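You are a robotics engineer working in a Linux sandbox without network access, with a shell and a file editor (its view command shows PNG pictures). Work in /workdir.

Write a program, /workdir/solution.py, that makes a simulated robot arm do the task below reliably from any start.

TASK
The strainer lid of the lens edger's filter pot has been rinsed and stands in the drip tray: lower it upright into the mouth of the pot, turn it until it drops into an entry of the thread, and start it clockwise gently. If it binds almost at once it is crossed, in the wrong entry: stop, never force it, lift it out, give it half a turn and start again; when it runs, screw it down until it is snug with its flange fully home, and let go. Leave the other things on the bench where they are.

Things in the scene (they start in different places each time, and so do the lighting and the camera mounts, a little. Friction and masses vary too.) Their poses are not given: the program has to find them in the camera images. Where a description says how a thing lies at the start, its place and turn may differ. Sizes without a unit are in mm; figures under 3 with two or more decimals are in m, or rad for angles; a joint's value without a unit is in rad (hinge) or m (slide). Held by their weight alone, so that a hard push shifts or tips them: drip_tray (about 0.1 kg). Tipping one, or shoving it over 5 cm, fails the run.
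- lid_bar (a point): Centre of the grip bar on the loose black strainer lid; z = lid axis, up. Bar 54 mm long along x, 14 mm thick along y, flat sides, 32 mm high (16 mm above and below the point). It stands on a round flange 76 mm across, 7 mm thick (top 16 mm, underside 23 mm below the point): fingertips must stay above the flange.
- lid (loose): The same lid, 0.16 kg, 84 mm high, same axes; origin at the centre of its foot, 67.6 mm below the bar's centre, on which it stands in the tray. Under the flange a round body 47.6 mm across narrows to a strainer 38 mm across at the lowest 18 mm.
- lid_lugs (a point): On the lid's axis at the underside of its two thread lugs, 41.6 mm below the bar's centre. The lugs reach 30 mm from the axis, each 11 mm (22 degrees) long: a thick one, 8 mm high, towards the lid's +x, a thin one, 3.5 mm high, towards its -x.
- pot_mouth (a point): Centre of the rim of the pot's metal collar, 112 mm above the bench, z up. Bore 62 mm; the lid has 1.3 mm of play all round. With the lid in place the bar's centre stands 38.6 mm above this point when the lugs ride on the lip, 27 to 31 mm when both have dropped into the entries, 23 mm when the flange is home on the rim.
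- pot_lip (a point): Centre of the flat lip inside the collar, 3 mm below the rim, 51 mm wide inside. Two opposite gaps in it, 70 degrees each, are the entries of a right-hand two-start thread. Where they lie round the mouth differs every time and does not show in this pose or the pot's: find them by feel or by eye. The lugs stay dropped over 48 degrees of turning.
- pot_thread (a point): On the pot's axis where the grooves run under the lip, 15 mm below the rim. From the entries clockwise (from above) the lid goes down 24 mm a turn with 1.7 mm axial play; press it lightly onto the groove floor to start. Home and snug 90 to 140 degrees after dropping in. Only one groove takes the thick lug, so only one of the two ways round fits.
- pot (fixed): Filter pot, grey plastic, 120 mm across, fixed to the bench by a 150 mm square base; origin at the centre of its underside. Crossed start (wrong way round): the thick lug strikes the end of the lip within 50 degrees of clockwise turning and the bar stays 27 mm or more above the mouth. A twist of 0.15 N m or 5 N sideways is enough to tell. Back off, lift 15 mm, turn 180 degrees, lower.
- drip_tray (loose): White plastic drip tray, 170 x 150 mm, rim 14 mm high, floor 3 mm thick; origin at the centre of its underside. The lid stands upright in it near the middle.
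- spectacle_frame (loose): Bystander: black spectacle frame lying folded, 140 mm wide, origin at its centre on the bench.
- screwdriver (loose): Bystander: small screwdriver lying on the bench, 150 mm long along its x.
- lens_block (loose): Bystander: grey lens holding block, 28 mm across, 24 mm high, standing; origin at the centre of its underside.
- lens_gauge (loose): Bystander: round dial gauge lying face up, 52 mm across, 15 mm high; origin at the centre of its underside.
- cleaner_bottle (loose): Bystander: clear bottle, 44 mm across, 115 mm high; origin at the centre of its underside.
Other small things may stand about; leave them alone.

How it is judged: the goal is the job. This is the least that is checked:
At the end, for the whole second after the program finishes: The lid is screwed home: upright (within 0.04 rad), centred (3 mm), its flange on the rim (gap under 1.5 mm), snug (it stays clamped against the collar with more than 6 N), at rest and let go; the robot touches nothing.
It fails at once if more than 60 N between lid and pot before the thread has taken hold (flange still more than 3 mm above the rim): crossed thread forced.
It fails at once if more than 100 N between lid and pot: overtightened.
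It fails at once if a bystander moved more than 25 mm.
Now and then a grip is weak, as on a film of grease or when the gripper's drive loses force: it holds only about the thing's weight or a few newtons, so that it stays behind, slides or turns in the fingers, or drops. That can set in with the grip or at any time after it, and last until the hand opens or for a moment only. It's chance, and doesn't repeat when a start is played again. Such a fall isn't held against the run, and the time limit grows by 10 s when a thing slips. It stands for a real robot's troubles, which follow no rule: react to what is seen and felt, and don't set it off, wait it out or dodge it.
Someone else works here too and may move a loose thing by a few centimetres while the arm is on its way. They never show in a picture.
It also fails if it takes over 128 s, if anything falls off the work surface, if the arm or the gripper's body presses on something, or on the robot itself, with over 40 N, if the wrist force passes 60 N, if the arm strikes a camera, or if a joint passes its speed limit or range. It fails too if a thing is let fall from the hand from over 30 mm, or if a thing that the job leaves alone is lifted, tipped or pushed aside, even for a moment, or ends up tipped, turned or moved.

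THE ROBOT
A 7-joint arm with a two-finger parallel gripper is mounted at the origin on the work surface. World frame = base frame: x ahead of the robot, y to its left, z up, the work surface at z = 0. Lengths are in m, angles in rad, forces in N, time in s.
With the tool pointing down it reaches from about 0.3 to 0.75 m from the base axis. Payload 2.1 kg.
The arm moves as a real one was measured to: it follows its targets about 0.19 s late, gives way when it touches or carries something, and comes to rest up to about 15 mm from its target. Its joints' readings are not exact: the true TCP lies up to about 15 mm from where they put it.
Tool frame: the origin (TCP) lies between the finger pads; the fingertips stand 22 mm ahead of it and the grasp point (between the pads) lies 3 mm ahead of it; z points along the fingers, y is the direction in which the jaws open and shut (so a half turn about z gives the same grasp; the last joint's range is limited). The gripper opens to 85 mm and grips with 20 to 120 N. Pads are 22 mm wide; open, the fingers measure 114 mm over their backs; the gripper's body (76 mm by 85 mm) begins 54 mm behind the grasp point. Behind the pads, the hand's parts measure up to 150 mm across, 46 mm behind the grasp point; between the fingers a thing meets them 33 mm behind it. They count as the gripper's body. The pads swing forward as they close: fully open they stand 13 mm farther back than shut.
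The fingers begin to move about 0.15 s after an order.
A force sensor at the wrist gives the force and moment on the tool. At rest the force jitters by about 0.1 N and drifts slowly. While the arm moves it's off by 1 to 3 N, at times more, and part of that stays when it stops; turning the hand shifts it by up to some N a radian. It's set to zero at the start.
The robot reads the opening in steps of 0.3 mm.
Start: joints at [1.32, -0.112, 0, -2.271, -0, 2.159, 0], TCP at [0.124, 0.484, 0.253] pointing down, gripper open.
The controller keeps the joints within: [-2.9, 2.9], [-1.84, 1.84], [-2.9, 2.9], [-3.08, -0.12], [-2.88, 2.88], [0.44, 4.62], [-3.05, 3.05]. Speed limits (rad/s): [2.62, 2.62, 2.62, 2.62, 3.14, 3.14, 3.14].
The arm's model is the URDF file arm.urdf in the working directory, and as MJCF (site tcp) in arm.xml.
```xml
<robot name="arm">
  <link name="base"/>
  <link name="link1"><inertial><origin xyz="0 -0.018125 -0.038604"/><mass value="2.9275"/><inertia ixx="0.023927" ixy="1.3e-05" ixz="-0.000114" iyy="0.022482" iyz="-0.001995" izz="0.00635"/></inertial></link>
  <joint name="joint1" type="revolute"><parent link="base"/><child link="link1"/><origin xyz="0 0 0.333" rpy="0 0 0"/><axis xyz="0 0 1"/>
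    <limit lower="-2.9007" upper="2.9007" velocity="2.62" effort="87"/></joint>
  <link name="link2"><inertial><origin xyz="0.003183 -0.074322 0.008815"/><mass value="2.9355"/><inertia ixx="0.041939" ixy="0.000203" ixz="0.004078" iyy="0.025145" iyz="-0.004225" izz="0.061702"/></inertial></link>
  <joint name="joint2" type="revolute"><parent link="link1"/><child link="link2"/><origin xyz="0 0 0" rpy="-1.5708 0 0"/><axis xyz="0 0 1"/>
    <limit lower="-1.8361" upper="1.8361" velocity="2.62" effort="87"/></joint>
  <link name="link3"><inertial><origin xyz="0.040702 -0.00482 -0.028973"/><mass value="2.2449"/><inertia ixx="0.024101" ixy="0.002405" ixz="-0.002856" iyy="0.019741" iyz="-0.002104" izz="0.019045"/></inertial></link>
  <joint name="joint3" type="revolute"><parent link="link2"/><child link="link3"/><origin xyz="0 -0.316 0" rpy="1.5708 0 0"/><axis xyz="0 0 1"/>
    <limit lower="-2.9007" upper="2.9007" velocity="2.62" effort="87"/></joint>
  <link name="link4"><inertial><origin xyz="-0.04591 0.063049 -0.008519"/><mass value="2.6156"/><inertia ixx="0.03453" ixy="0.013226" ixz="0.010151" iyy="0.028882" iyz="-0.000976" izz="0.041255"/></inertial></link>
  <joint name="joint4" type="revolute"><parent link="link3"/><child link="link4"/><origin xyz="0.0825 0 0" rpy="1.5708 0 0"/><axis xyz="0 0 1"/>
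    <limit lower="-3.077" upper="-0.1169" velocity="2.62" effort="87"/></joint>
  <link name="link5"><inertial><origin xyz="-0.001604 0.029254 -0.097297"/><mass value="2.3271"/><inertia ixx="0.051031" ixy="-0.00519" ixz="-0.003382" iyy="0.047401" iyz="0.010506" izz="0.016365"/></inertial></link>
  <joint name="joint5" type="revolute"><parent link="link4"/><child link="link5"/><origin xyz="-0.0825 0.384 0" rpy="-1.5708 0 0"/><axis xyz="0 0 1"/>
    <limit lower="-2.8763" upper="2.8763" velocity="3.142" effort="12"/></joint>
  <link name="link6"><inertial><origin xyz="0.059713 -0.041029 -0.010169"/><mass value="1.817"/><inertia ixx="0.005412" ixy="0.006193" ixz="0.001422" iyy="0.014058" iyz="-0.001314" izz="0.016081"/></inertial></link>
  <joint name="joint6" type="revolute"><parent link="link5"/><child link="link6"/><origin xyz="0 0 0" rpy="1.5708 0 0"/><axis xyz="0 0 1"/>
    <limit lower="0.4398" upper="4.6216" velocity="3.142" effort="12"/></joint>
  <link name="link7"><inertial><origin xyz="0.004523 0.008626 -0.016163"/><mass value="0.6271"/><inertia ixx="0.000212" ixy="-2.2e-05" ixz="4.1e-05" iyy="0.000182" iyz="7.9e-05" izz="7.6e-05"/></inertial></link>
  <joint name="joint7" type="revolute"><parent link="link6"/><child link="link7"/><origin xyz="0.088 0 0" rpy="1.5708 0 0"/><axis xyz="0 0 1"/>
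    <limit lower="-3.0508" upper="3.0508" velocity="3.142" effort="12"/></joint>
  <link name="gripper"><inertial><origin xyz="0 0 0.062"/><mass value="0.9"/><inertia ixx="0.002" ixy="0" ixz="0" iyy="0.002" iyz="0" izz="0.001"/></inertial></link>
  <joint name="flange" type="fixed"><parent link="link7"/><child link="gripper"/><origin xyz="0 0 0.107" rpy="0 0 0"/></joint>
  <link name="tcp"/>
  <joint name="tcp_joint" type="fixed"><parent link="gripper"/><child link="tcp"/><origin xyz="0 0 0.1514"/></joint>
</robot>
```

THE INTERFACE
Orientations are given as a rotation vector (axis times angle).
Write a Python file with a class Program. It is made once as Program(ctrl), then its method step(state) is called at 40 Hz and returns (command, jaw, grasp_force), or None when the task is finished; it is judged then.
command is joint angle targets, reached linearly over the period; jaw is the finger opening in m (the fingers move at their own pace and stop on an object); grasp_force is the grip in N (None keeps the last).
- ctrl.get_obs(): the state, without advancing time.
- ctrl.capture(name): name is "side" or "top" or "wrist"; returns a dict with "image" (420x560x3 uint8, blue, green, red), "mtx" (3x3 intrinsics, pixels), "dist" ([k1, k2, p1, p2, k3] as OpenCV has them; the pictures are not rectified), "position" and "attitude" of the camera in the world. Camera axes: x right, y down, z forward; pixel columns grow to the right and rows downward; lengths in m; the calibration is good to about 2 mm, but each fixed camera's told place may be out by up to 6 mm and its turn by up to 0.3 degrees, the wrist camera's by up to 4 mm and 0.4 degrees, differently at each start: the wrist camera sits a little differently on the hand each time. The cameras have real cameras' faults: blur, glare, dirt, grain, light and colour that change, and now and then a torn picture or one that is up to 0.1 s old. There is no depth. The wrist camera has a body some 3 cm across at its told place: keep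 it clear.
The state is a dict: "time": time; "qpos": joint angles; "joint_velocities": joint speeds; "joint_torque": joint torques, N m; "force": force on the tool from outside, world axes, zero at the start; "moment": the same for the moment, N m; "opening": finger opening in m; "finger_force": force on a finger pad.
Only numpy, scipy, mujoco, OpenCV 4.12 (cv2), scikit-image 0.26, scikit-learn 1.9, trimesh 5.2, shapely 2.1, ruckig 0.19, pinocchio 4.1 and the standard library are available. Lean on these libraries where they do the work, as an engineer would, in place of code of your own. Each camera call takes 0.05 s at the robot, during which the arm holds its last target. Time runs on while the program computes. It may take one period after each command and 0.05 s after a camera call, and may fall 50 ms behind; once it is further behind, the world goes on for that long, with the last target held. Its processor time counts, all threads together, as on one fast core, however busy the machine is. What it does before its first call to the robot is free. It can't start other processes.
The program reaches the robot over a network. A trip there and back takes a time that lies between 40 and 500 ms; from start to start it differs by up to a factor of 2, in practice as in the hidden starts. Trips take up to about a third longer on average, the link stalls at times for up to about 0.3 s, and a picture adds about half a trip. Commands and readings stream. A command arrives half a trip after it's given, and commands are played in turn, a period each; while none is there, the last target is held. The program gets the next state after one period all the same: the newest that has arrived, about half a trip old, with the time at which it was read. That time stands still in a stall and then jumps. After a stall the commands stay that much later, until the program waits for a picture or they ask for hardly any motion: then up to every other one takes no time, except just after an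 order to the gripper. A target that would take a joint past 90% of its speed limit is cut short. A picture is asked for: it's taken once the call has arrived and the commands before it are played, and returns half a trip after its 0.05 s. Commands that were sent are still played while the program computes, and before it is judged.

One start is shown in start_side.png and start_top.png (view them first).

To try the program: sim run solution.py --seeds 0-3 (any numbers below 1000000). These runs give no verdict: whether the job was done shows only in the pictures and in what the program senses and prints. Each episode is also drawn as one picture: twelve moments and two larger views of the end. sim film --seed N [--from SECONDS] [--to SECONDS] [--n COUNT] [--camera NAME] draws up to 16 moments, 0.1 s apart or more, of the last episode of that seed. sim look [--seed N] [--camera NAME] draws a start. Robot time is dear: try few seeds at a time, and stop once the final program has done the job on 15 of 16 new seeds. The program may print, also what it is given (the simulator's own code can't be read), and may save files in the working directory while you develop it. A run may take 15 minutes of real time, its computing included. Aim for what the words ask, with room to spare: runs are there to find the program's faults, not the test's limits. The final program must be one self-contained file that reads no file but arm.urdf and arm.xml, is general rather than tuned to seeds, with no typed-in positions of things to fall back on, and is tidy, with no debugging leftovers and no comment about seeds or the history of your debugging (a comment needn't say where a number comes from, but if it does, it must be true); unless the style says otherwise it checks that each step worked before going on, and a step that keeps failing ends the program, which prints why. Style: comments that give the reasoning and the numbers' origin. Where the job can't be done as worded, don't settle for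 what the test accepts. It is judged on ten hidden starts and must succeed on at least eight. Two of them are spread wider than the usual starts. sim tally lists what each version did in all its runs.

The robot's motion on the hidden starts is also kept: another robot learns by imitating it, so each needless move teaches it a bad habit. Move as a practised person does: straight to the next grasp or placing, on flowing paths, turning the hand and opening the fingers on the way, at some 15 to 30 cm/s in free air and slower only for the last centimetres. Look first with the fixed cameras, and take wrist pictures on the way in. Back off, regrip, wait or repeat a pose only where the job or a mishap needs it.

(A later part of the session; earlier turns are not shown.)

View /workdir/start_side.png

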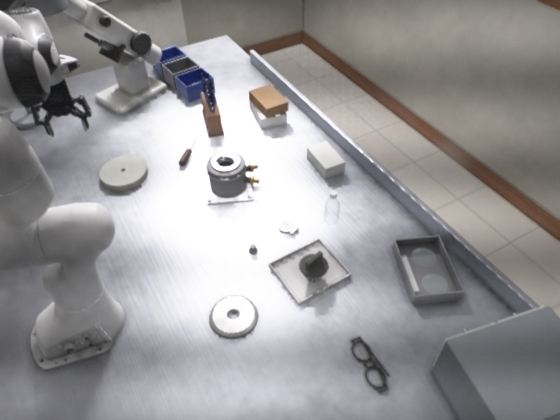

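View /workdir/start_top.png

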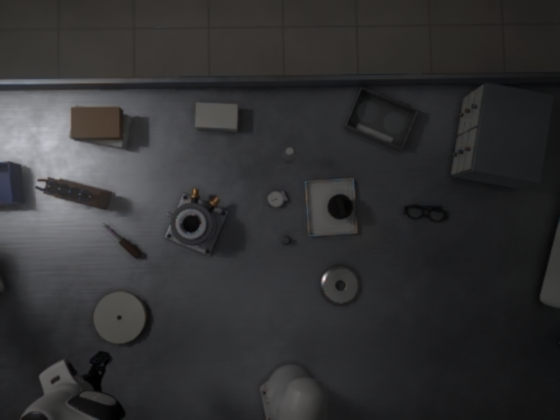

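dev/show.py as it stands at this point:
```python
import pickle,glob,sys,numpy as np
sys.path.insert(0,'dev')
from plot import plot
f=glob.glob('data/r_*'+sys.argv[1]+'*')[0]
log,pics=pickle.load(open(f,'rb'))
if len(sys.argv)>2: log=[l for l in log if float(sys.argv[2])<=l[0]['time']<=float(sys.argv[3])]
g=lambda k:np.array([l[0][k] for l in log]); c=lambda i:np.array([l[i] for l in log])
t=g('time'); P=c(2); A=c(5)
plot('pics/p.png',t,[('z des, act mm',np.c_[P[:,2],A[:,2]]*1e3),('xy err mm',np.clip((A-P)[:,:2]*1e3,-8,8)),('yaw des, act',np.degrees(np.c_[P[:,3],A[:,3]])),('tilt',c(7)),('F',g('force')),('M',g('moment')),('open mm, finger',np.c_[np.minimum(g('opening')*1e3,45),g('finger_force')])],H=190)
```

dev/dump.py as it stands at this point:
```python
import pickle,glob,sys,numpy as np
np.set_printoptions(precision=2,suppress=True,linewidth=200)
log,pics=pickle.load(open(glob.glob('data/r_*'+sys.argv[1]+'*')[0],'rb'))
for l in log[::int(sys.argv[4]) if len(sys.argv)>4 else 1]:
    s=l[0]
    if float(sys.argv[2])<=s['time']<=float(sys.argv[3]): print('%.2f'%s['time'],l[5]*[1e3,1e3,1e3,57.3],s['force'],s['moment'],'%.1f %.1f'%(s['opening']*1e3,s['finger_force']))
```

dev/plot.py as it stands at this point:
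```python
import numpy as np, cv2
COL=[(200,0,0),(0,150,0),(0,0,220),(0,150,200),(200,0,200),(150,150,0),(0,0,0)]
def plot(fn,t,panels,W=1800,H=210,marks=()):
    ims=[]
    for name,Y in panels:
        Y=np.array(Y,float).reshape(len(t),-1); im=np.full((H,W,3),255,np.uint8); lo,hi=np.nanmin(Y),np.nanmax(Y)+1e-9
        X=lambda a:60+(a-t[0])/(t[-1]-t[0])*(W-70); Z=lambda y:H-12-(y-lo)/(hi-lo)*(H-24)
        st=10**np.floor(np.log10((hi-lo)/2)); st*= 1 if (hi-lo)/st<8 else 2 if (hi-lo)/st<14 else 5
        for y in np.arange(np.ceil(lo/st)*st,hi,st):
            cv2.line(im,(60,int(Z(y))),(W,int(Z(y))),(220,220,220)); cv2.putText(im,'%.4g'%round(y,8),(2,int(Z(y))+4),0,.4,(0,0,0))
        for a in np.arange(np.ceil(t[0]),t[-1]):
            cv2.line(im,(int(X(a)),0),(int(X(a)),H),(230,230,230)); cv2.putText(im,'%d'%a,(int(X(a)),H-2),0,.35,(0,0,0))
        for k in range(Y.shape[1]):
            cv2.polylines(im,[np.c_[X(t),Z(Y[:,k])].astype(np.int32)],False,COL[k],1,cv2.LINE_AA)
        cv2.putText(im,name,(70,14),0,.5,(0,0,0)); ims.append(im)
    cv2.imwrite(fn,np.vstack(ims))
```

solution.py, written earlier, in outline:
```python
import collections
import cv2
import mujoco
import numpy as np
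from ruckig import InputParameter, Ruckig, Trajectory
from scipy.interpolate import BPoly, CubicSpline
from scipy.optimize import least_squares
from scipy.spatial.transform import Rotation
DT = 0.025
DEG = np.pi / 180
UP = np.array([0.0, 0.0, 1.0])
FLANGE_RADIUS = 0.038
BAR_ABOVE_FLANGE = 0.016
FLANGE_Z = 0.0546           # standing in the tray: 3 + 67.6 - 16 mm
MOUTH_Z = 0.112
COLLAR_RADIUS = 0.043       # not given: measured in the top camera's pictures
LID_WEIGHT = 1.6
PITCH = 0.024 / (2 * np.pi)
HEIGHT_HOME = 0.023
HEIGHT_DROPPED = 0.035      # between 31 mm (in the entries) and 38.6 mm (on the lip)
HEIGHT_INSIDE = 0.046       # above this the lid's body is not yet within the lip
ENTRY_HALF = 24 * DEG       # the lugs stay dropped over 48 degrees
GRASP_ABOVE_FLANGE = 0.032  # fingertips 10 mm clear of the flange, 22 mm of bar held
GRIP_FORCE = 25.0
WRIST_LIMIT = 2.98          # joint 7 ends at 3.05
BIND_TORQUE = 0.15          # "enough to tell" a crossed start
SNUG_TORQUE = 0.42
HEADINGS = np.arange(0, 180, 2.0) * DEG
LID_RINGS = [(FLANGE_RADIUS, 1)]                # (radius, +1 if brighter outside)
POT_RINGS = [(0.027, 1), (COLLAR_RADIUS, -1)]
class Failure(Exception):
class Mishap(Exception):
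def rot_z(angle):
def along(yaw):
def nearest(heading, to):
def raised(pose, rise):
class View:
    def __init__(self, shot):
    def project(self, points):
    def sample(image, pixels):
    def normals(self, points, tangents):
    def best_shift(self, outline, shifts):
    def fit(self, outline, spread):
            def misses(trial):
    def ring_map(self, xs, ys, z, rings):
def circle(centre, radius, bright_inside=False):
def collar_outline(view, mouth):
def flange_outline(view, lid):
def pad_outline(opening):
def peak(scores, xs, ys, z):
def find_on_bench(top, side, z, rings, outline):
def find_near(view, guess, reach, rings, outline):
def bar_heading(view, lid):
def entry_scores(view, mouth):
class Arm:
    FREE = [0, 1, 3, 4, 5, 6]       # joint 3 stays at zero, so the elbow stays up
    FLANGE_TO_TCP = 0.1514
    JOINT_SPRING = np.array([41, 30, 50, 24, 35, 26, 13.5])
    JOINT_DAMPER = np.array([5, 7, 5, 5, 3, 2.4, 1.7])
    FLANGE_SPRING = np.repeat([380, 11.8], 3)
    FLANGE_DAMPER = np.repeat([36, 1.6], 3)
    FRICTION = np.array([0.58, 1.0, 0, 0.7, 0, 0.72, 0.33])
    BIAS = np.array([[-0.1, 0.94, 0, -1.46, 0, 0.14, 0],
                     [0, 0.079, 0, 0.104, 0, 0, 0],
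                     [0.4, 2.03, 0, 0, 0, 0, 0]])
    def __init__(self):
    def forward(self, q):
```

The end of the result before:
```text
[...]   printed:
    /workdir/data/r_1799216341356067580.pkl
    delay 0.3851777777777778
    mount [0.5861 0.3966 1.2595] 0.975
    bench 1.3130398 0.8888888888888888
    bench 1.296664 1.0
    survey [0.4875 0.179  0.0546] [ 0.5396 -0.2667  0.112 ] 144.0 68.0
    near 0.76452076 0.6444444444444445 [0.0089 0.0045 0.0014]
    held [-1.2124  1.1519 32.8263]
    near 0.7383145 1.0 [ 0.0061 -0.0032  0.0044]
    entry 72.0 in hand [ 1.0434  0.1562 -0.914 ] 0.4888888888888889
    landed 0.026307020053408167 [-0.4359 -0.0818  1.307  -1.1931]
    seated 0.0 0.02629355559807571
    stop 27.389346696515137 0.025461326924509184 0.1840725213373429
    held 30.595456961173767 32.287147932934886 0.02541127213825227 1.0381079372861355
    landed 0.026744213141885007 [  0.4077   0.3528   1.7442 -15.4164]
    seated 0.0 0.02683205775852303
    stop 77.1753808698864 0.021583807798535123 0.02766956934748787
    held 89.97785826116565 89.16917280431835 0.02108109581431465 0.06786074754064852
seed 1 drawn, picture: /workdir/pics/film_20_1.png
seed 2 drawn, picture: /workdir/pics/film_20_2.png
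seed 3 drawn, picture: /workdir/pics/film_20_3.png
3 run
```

```bash
cd /workdir; python dev/show.py 341343039201; cp pics/p.png pics/p1.png; python dev/show.py 341392835144; python dev/dump.py 341343039201 21.5 25 3;  python dev/dump.py 341356067580 14.6 17.2 2
```

View /workdir/pics/p1.png

View /workdir/pics/p.png

```text
21.54 [ 590.56 -294.37  153.75 -126.67] [ 1.13  2.38 -2.31] [-0.18 -1.56  0.15] 13.6 33.2
21.62 [ 590.6  -294.41  153.71 -127.39] [ 1.    2.3  -2.34] [-0.17 -1.57  0.18] 13.6 33.7
21.66 [ 590.63 -294.39  153.7  -127.78] [ 1.14  2.61 -2.17] [-0.18 -1.57  0.18] 13.6 34.0
21.73 [ 590.64 -294.35  153.67 -128.49] [ 1.03  2.22 -1.97] [-0.17 -1.55  0.21] 13.6 34.6
21.84 [ 590.67 -294.3   153.63 -129.49] [ 0.48  2.83 -2.03] [-0.12 -1.46  0.24] 13.6 35.6
21.92 [ 590.67 -294.27  153.6  -130.18] [-0.35  3.05 -1.99] [-0.07 -1.34  0.29] 13.6 36.3
21.98 [ 590.66 -294.25  153.58 -130.71] [-0.76  3.09 -2.16] [-0.01 -1.23  0.32] 13.6 36.8
22.02 [ 590.69 -294.24  153.6  -131.15] [-1.13  3.46 -1.96] [ 0.05 -1.14  0.36] 13.6 37.2
22.14 [ 590.69 -294.21  153.57 -132.15] [-1.84  4.17 -1.82] [ 0.19 -0.88  0.46] 13.6 38.2
22.22 [ 590.68 -294.2   153.55 -132.76] [-2.4   4.22 -1.29] [ 0.26 -0.75  0.53] 13.6 38.8
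22.29 [ 590.68 -294.19  153.55 -133.34] [-2.66  4.21 -1.04] [ 0.3  -0.68  0.62] 13.6 39.5
22.36 [ 590.66 -294.18  153.52 -133.86] [-2.86  4.12 -0.97] [ 0.33 -0.68  0.68] 13.6 40.0
22.44 [ 590.68 -294.17  153.55 -134.51] [-2.62  4.15 -0.71] [ 0.33 -0.63  0.76] 13.6 40.8
22.50 [ 590.65 -294.19  153.52 -134.96] [-3.19  4.09 -0.69] [ 0.35 -0.62  0.82] 13.6 41.4
22.54 [ 590.66 -294.17  153.51 -135.28] [-3.03  4.24 -0.69] [ 0.34 -0.57  0.85] 13.6 41.8
22.67 [ 590.66 -294.17  153.51 -135.37] [-3.01  4.15 -0.7 ] [ 0.32 -0.59  0.79] 13.6 41.3
22.74 [ 590.67 -294.15  153.51 -135.37] [-3.05  4.05 -0.69] [ 0.32 -0.59  0.79] 13.6 41.4
22.82 [ 590.67 -294.17  153.53 -135.37] [-3.03  4.09 -0.55] [ 0.32 -0.6   0.8 ] 13.6 41.4
22.89 [ 590.66 -294.17  153.52 -135.37] [-2.97  4.29 -0.66] [ 0.33 -0.59  0.79] 13.6 41.4
22.93 [ 590.68 -294.15  153.53 -135.37] [-2.98  4.08 -0.62] [ 0.32 -0.59  0.8 ] 13.6 41.4
22.97 [ 590.67 -294.16  153.53 -135.37] [-3.12  4.19 -0.66] [ 0.32 -0.59  0.79] 13.6 41.4
23.12 [ 590.66 -294.15  153.51 -135.37] [-3.09  4.15 -0.6 ] [ 0.32 -0.59  0.79] 13.6 41.4
23.18 [ 590.67 -294.16  153.52 -135.37] [-3.15  4.09 -0.63] [ 0.32 -0.59  0.79] 13.6 41.4
23.27 [ 590.66 -294.15  153.5  -135.37] [-3.04  4.17 -0.58] [ 0.32 -0.61  0.8 ] 13.6 41.4
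23.34 [ 590.66 -294.15  153.51 -135.37] [-3.19  4.12 -0.59] [ 0.32 -0.59  0.8 ] 13.6 41.4
23.40 [ 590.67 -294.14  153.52 -135.37] [-3.01  4.11 -0.64] [ 0.32 -0.6   0.8 ] 13.6 41.4
23.49 [ 590.66 -294.15  153.51 -135.37] [-3.03  4.08 -0.56] [ 0.32 -0.59  0.79] 13.6 41.4
23.56 [ 590.67 -294.16  153.52 -135.37] [-3.11  4.09 -0.72] [ 0.3  -0.59  0.79] 13.6 41.3
23.63 [ 590.65 -294.13  153.49 -135.12] [-3.16  3.88 -0.68] [ 0.27 -0.64  0.68] 13.6 40.2
23.70 [ 590.64 -294.14  153.43 -134.67] [-3.58  4.6   1.44] [ 0.31 -0.48  0.46] 13.6 39.1
23.77 [ 590.65 -294.16  153.45 -134.36] [-3.68  4.69  1.93] [ 0.32 -0.4   0.29] 13.6 38.8
23.83 [ 590.66 -294.14  153.46 -134.27] [-3.54  4.45  1.11] [ 0.28 -0.46  0.24] 13.6 38.6
23.93 [ 590.66 -294.15  153.48 -134.27] [-3.5   4.53  0.79] [ 0.26 -0.48  0.25] 13.6 38.6
24.02 [ 590.57 -294.12  153.35 -134.27] [-1.04  2.92 -0.06] [-0.14 -0.14 -0.05] 18.1 0.0
24.09 [ 590.57 -294.12  153.33 -134.27] [-0.88  3.07  0.27] [-0.05 -0.15 -0.06] 29.2 0.0
24.17 [ 590.55 -294.12  153.33 -134.27] [-1.03  3.08  0.2 ] [-0.04 -0.13 -0.06] 39.5 0.0
24.23 [ 590.56 -294.12  153.34 -134.27] [-1.14  2.76  0.18] [-0.06 -0.12 -0.05] 39.9 0.0
24.32 [ 590.56 -294.1   153.34 -134.27] [-1.13  2.57  0.06] [-0.06 -0.11 -0.06] 39.9 0.0
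24.39 [ 590.56 -294.11  153.34 -134.27] [-1.18  2.77  0.06] [-0.05 -0.12 -0.05] 39.9 0.0
24.47 [ 590.62 -294.16  153.55 -134.27] [-0.91  2.91 -0.33] [-0.04 -0.13 -0.05] 39.9 0.0
24.51 [ 590.64 -294.14  154.23 -134.27] [-0.6   2.72 -0.92] [-0.07 -0.15 -0.06] 39.9 0.0
24.58 [ 590.29 -293.98  157.86 -134.27] [-1.25  3.   -1.25] [-0.05 -0.13 -0.05] 39.9 0.0
24.68 [ 590.18 -293.92  167.49 -134.27] [-1.04  3.28 -1.67] [-0.06 -0.13 -0.05] 39.9 0.0
24.77 [ 590.19 -293.96  181.93 -134.27] [ 0.28  2.7  -1.26] [-0.05 -0.13 -0.04] 39.9 0.0
24.83 [ 590.18 -293.92  193.75 -134.27] [-0.92  3.49 -0.45] [-0.04 -0.13 -0.05] 39.9 0.0
24.91 [ 590.06 -293.88  206.49 -134.27] [-1.03  2.86 -0.04] [-0.04 -0.12 -0.05] 39.9 0.0
24.98 [ 589.88 -293.78  216.08 -134.27] [-0.58  2.16  0.  ] [-0.04 -0.11 -0.05] 39.9 0.0
14.62 [ 545.4  -268.77  159.05   53.25] [-0.08 -0.14  0.05] [0.06 0.01 0.01] 13.3 29.9
14.68 [ 545.41 -268.75  159.03   52.59] [-0.27 -0.05  0.03] [ 0.07  0.   -0.  ] 13.3 29.9
14.75 [ 545.4  -268.74  158.98   51.92] [-0.18  0.42  0.04] [ 0.06 -0.01  0.01] 13.3 29.9
14.80 [ 545.41 -268.72  158.97   51.42] [-0.11 -0.25  0.04] [ 0.06 -0.    0.01] 13.3 29.9
14.85 [ 545.37 -268.77  158.91   50.91] [-0.37 -0.38  0.15] [ 0.06 -0.01  0.01] 13.3 29.9
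14.90 [ 545.37 -268.75  158.89   50.42] [-0.3  -0.24 -0.02] [ 0.07 -0.01  0.  ] 13.3 29.9
14.93 [ 545.38 -268.75  158.91   50.08] [-0.32 -0.17  0.16] [0.08 0.   0.01] 13.3 29.9
14.93 [ 545.38 -268.75  158.91   50.08] [-0.32 -0.17  0.16] [0.08 0.   0.01] 13.3 29.9
14.93 [ 545.38 -268.75  158.91   50.08] [-0.32 -0.17  0.16] [0.08 0.   0.01] 13.3 29.9
14.93 [ 545.38 -268.75  158.91   50.08] [-0.32 -0.17  0.16] [0.08 0.   0.01] 13.3 29.9
15.16 [ 545.35 -268.71  158.78   47.83] [ 0.39 -0.33  0.36] [-0.02 -0.09  0.01] 13.3 29.9
15.21 [ 545.34 -268.72  158.76   47.35] [ 0.55 -0.95 -0.31] [-0.25 -0.27  0.04] 13.3 29.8
15.26 [ 545.35 -268.73  158.75   46.94] [ 1.3  -1.85 -0.7 ] [-0.48 -0.46  0.07] 13.3 29.8
15.30 [ 545.33 -268.72  158.73   46.73] [ 1.81 -2.41 -0.86] [-0.62 -0.58  0.08] 13.3 29.8
15.30 [ 545.33 -268.72  158.73   46.73] [ 1.81 -2.41 -0.86] [-0.62 -0.58  0.08] 13.3 29.8
15.33 [ 545.34 -268.71  158.71   46.62] [ 2.11 -2.39 -1.07] [-0.69 -0.63  0.08] 13.3 29.8
15.38 [ 545.32 -268.71  158.7    46.46] [ 2.55 -2.7  -1.13] [-0.79 -0.73  0.1 ] 13.3 29.8
15.48 [ 545.48 -268.82  158.69   45.86] [ 2.47 -3.38 -1.19] [-1.01 -0.7   0.11] 13.3 29.8
15.53 [ 545.56 -268.93  158.68   45.53] [ 2.69 -3.43 -1.34] [-1.02 -0.73  0.12] 13.3 29.8
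15.57 [ 545.64 -269.04  158.65   45.1 ] [ 2.52 -3.55 -1.44] [-1.01 -0.73  0.13] 13.3 29.8
15.66 [ 545.69 -269.15  158.62   44.42] [ 2.86 -3.21 -0.88] [-0.97 -0.74  0.27] 13.3 29.9
15.69 [ 545.74 -269.13  158.64   44.18] [ 2.8  -3.27 -1.21] [-0.97 -0.74  0.33] 13.3 29.9
15.74 [ 545.74 -269.18  158.63   43.84] [ 2.88 -3.19 -1.21] [-0.96 -0.75  0.42] 13.3 30.0
15.81 [ 545.77 -269.17  158.62   43.41] [ 2.7  -3.02 -1.27] [-0.9  -0.78  0.55] 13.3 30.2
15.86 [ 545.79 -269.19  158.6    43.1 ] [ 2.59 -2.85 -1.39] [-0.84 -0.83  0.63] 13.6 30.8
15.89 [ 545.81 -269.19  158.61   42.9 ] [ 2.84 -2.84 -1.18] [-0.81 -0.84  0.68] 13.6 31.2
15.94 [ 545.85 -269.18  158.61   42.6 ] [ 2.87 -2.74 -1.21] [-0.78 -0.85  0.77] 13.6 32.2
16.00 [ 545.85 -269.21  158.6    42.23] [ 2.95 -2.78 -1.16] [-0.77 -0.86  0.86] 13.6 33.6
16.05 [ 545.88 -269.19  158.6    41.92] [ 2.58 -2.7  -1.34] [-0.76 -0.86  0.94] 13.6 35.1
16.09 [ 545.87 -269.21  158.6    41.66] [ 2.42 -2.62 -1.4 ] [-0.76 -0.85  1.01] 13.6 36.5
16.14 [ 545.89 -269.22  158.64   41.41] [ 2.55 -2.7  -1.08] [-0.76 -0.87  1.06] 13.6 37.8
16.20 [ 545.88 -269.22  158.6    41.41] [ 2.69 -2.65 -1.19] [-0.76 -0.87  1.04] 13.6 37.6
16.25 [ 545.9  -269.2   158.63   41.41] [ 2.69 -2.65 -1.22] [-0.76 -0.85  1.03] 13.6 37.5
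16.30 [ 545.88 -269.2   158.61   41.41] [ 2.77 -2.69 -1.11] [-0.76 -0.85  1.03] 13.6 37.5
16.35 [ 545.89 -269.19  158.62   41.41] [ 2.76 -2.59 -1.21] [-0.75 -0.85  1.03] 13.6 37.5
16.41 [ 545.87 -269.26  158.63   41.41] [ 2.64 -2.71 -1.11] [-0.76 -0.86  1.03] 13.6 37.5
16.46 [ 545.9  -269.21  158.63   41.41] [ 2.67 -2.6  -1.16] [-0.76 -0.86  1.03] 13.6 37.5
16.51 [ 545.88 -269.23  158.62   41.41] [ 2.75 -2.73 -1.31] [-0.77 -0.85  1.03] 13.6 37.5
16.55 [ 545.87 -269.21  158.61   41.41] [ 2.7  -2.67 -1.14] [-0.76 -0.86  1.04] 13.6 37.5
16.60 [ 545.89 -269.21  158.62   41.41] [ 2.56 -2.57 -1.25] [-0.75 -0.85  1.03] 13.6 37.5
16.64 [ 545.88 -269.21  158.59   41.41] [ 2.6  -2.55 -1.09] [-0.76 -0.85  1.03] 13.6 37.5
16.68 [ 545.88 -269.2   158.6    41.41] [ 2.73 -2.73 -1.21] [-0.76 -0.84  1.03] 13.6 37.5
16.73 [ 545.87 -269.24  158.6    41.41] [ 2.66 -2.67 -1.3 ] [-0.76 -0.86  1.03] 13.6 37.5
16.77 [ 545.87 -269.21  158.6    41.41] [ 2.69 -2.64 -1.14] [-0.76 -0.85  1.04] 13.6 37.5
16.82 [ 545.88 -269.2   158.61   41.41] [ 2.59 -2.72 -1.12] [-0.76 -0.86  1.03] 13.6 37.5
16.90 [ 545.89 -269.23  158.62   41.41] [ 2.75 -2.66 -1.15] [-0.76 -0.86  1.03] 13.6 37.5
16.93 [ 545.89 -269.19  158.61   41.41] [ 2.75 -2.63 -1.15] [-0.76 -0.86  1.04] 13.6 37.5
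16.98 [ 545.88 -269.2   158.6    41.41] [ 2.67 -2.69 -1.15] [-0.76 -0.85  1.03] 13.6 37.5
17.04 [ 545.87 -269.23  158.6    41.41] [ 2.6  -2.64 -1.11] [-0.76 -0.86  1.04] 13.6 37.5
17.09 [ 545.9  -269.21  158.63   41.45] [ 2.7  -2.48 -1.08] [-0.77 -0.85  1.02] 13.6 37.2
17.15 [ 545.88 -269.24  158.61   41.8 ] [ 2.64 -2.51 -1.39] [-0.77 -0.79  0.91] 13.6 34.8
17.20 [ 545.89 -269.21  158.62   42.21] [ 2.24 -2.52 -1.05] [-0.8  -0.67  0.77] 13.6 32.5
```

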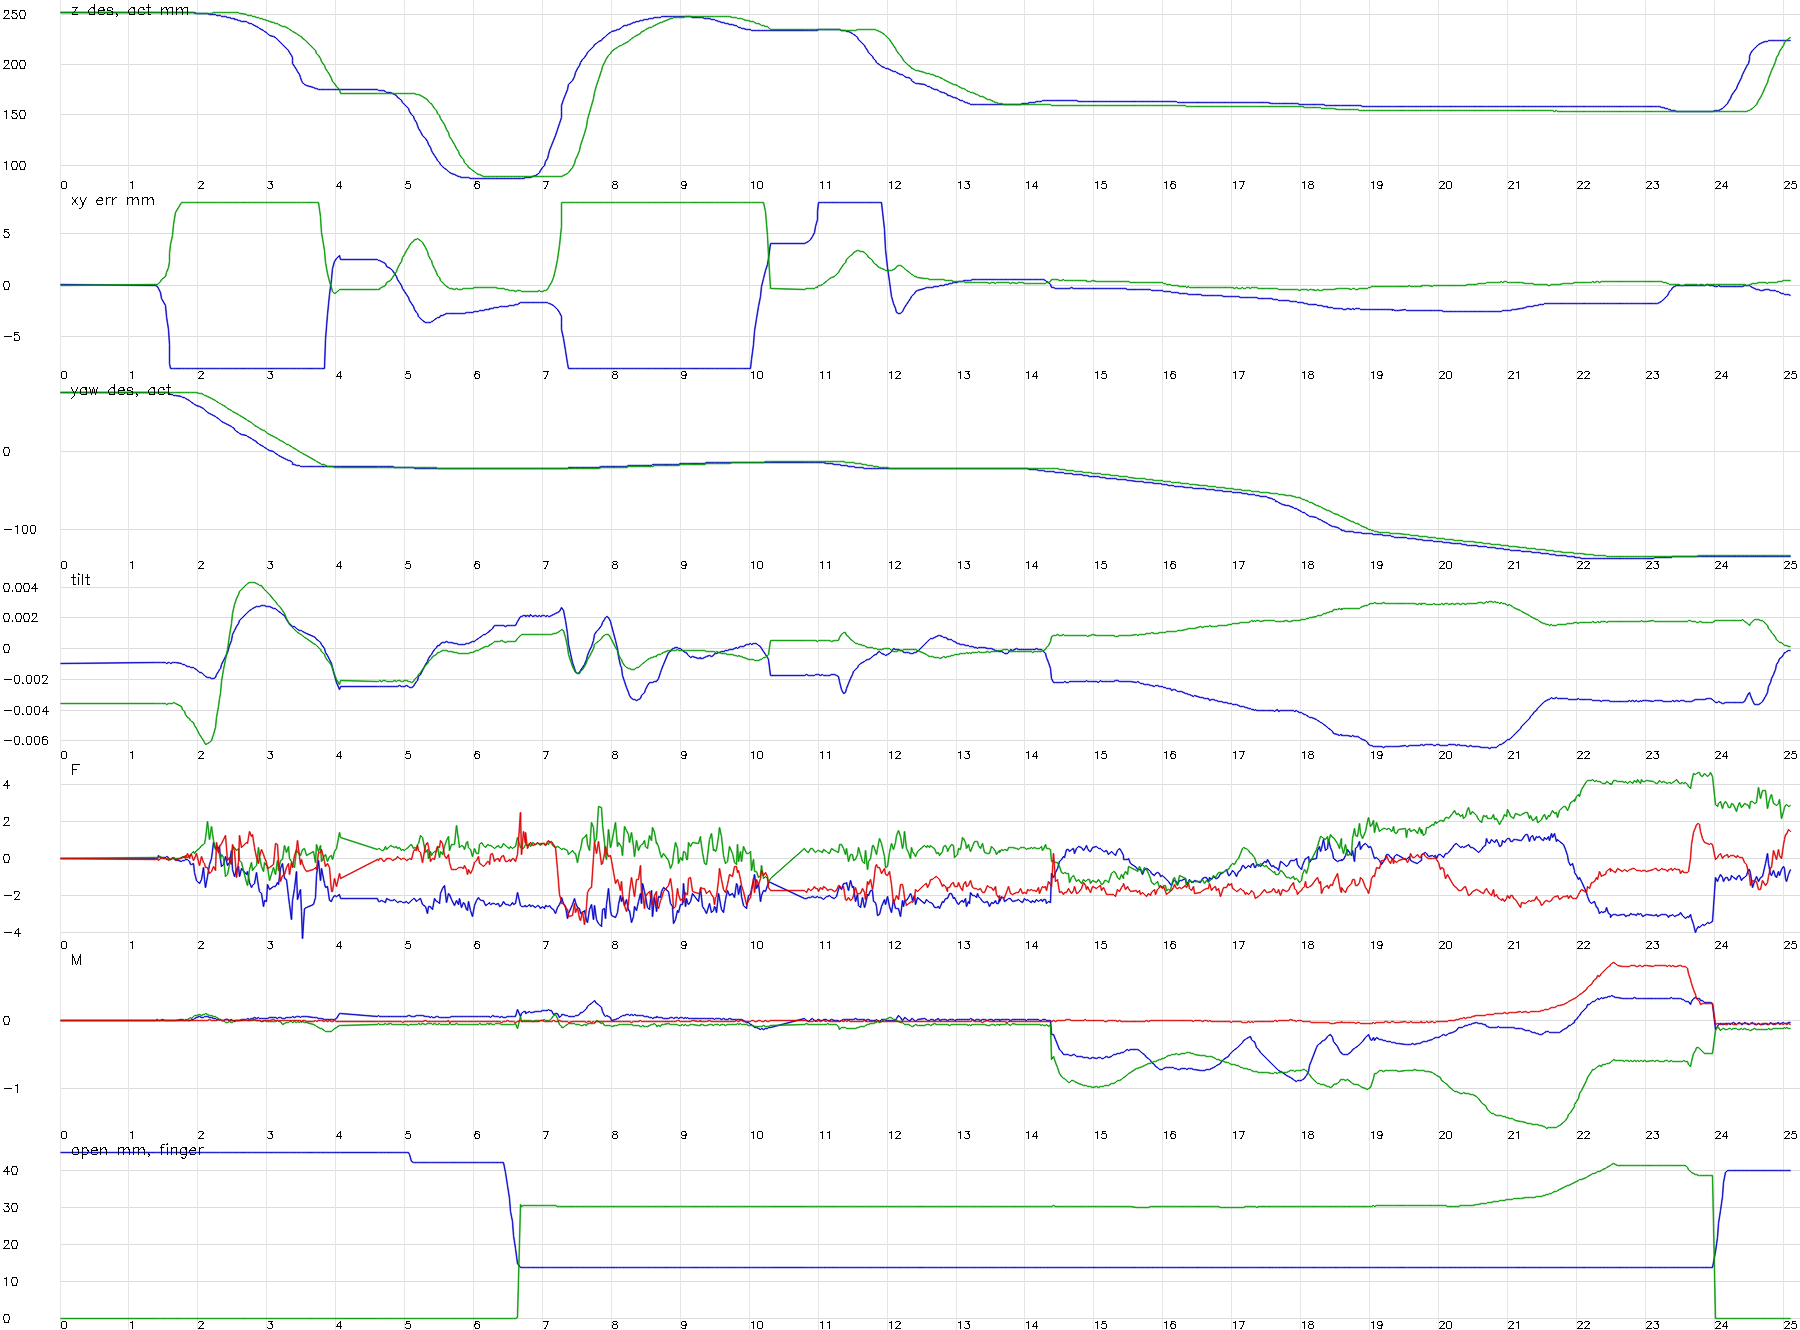

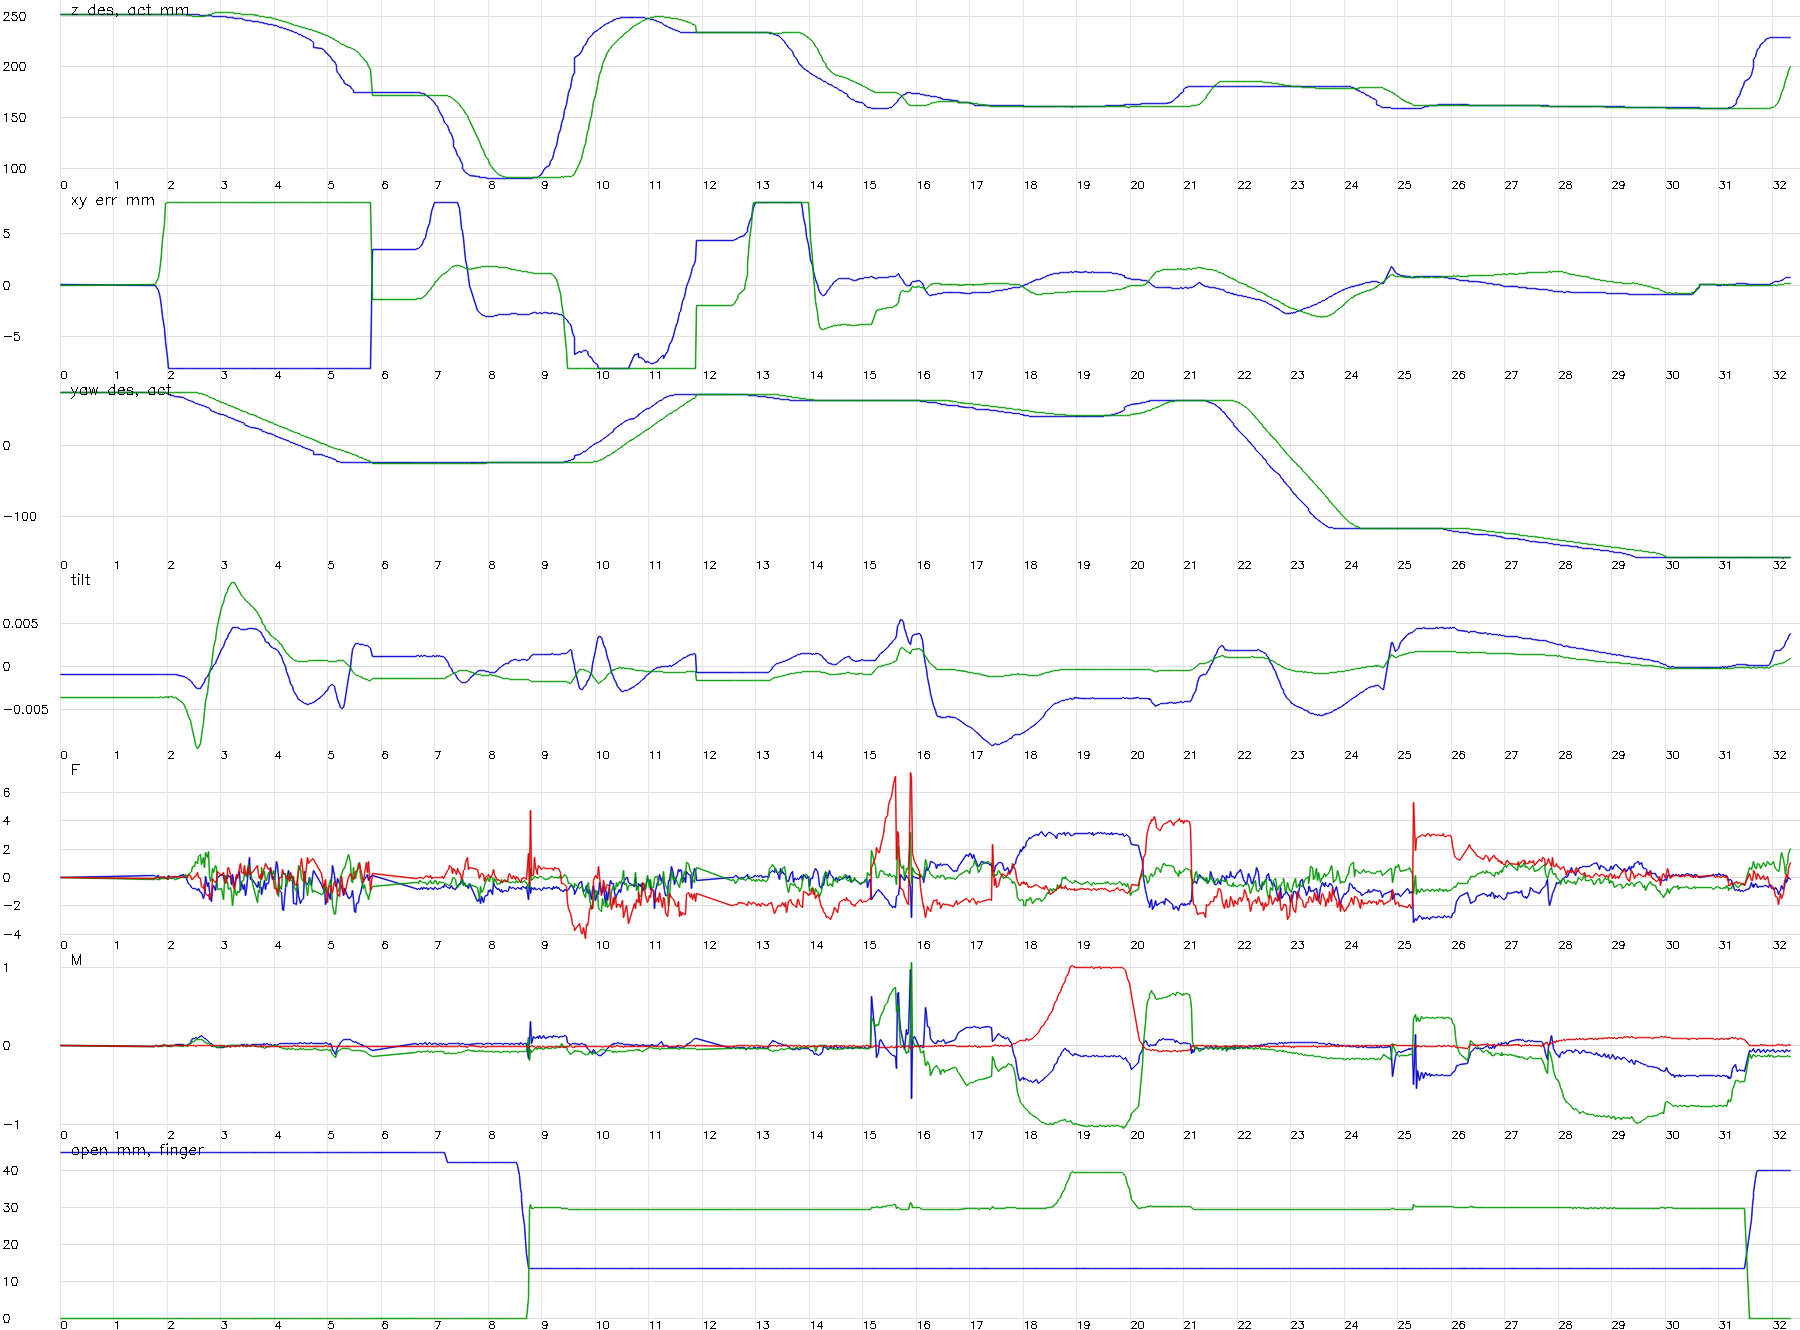

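```bash
cd /workdir; cat > dev/jerr.py <<'E'
import pickle,glob,sys
sys.path.insert(0,'dev'); sys.path.insert(0,'.')
from solution import *
from plot import plot
log,pics=pickle.load(open(glob.glob('data/r_*'+sys.argv[1]+'*')[0],'rb')); A=Arm(); d=int(sys.argv[2])
q=log[0][0]['qpos']; Qd=[];B=[]
for l in log: q=A.inverse(l[2],q); Qd.append(q)
Qd=np.array(Qd); g=lambda k:np.array([l[0][k] for l in log]); Q=g('qpos'); t=g('time'); V=g('joint_velocities')
for x in Q:
    A.forward(x); mujoco.mj_forward(A.model,A.data); B.append(A.data.qfrc_bias+A.BIAS[0]+A.BIAS[1]*A.data.qfrc_bias+A.BIAS[2]*x)
R=g('joint_torque')-B
E=Q-np.roll(Qd,d,0); s=(t>float(sys.argv[3]))&(t<float(sys.argv[4]))
plot('pics/p.png',t[s],[('j%d err(10mrad) resid tau, v*10'%(j+1),np.c_[np.clip(E[s,j]*100,-2,2),np.clip(R[s,j],-2,2),np.clip(V[s,j]*10,-2,2)]) for j in (0,1,2,3,5)]+[('trim mm',np.array([l[6][:3] for l in log])[s]*1e3),('xyz err',np.clip((np.array([l[5] for l in log])-np.roll([l[2] for l in log],d,0))[s,:3]*1e3,-8,8))])
E
python dev/jerr.py 341392835144 22 2 16
```

View /workdir/pics/p.png

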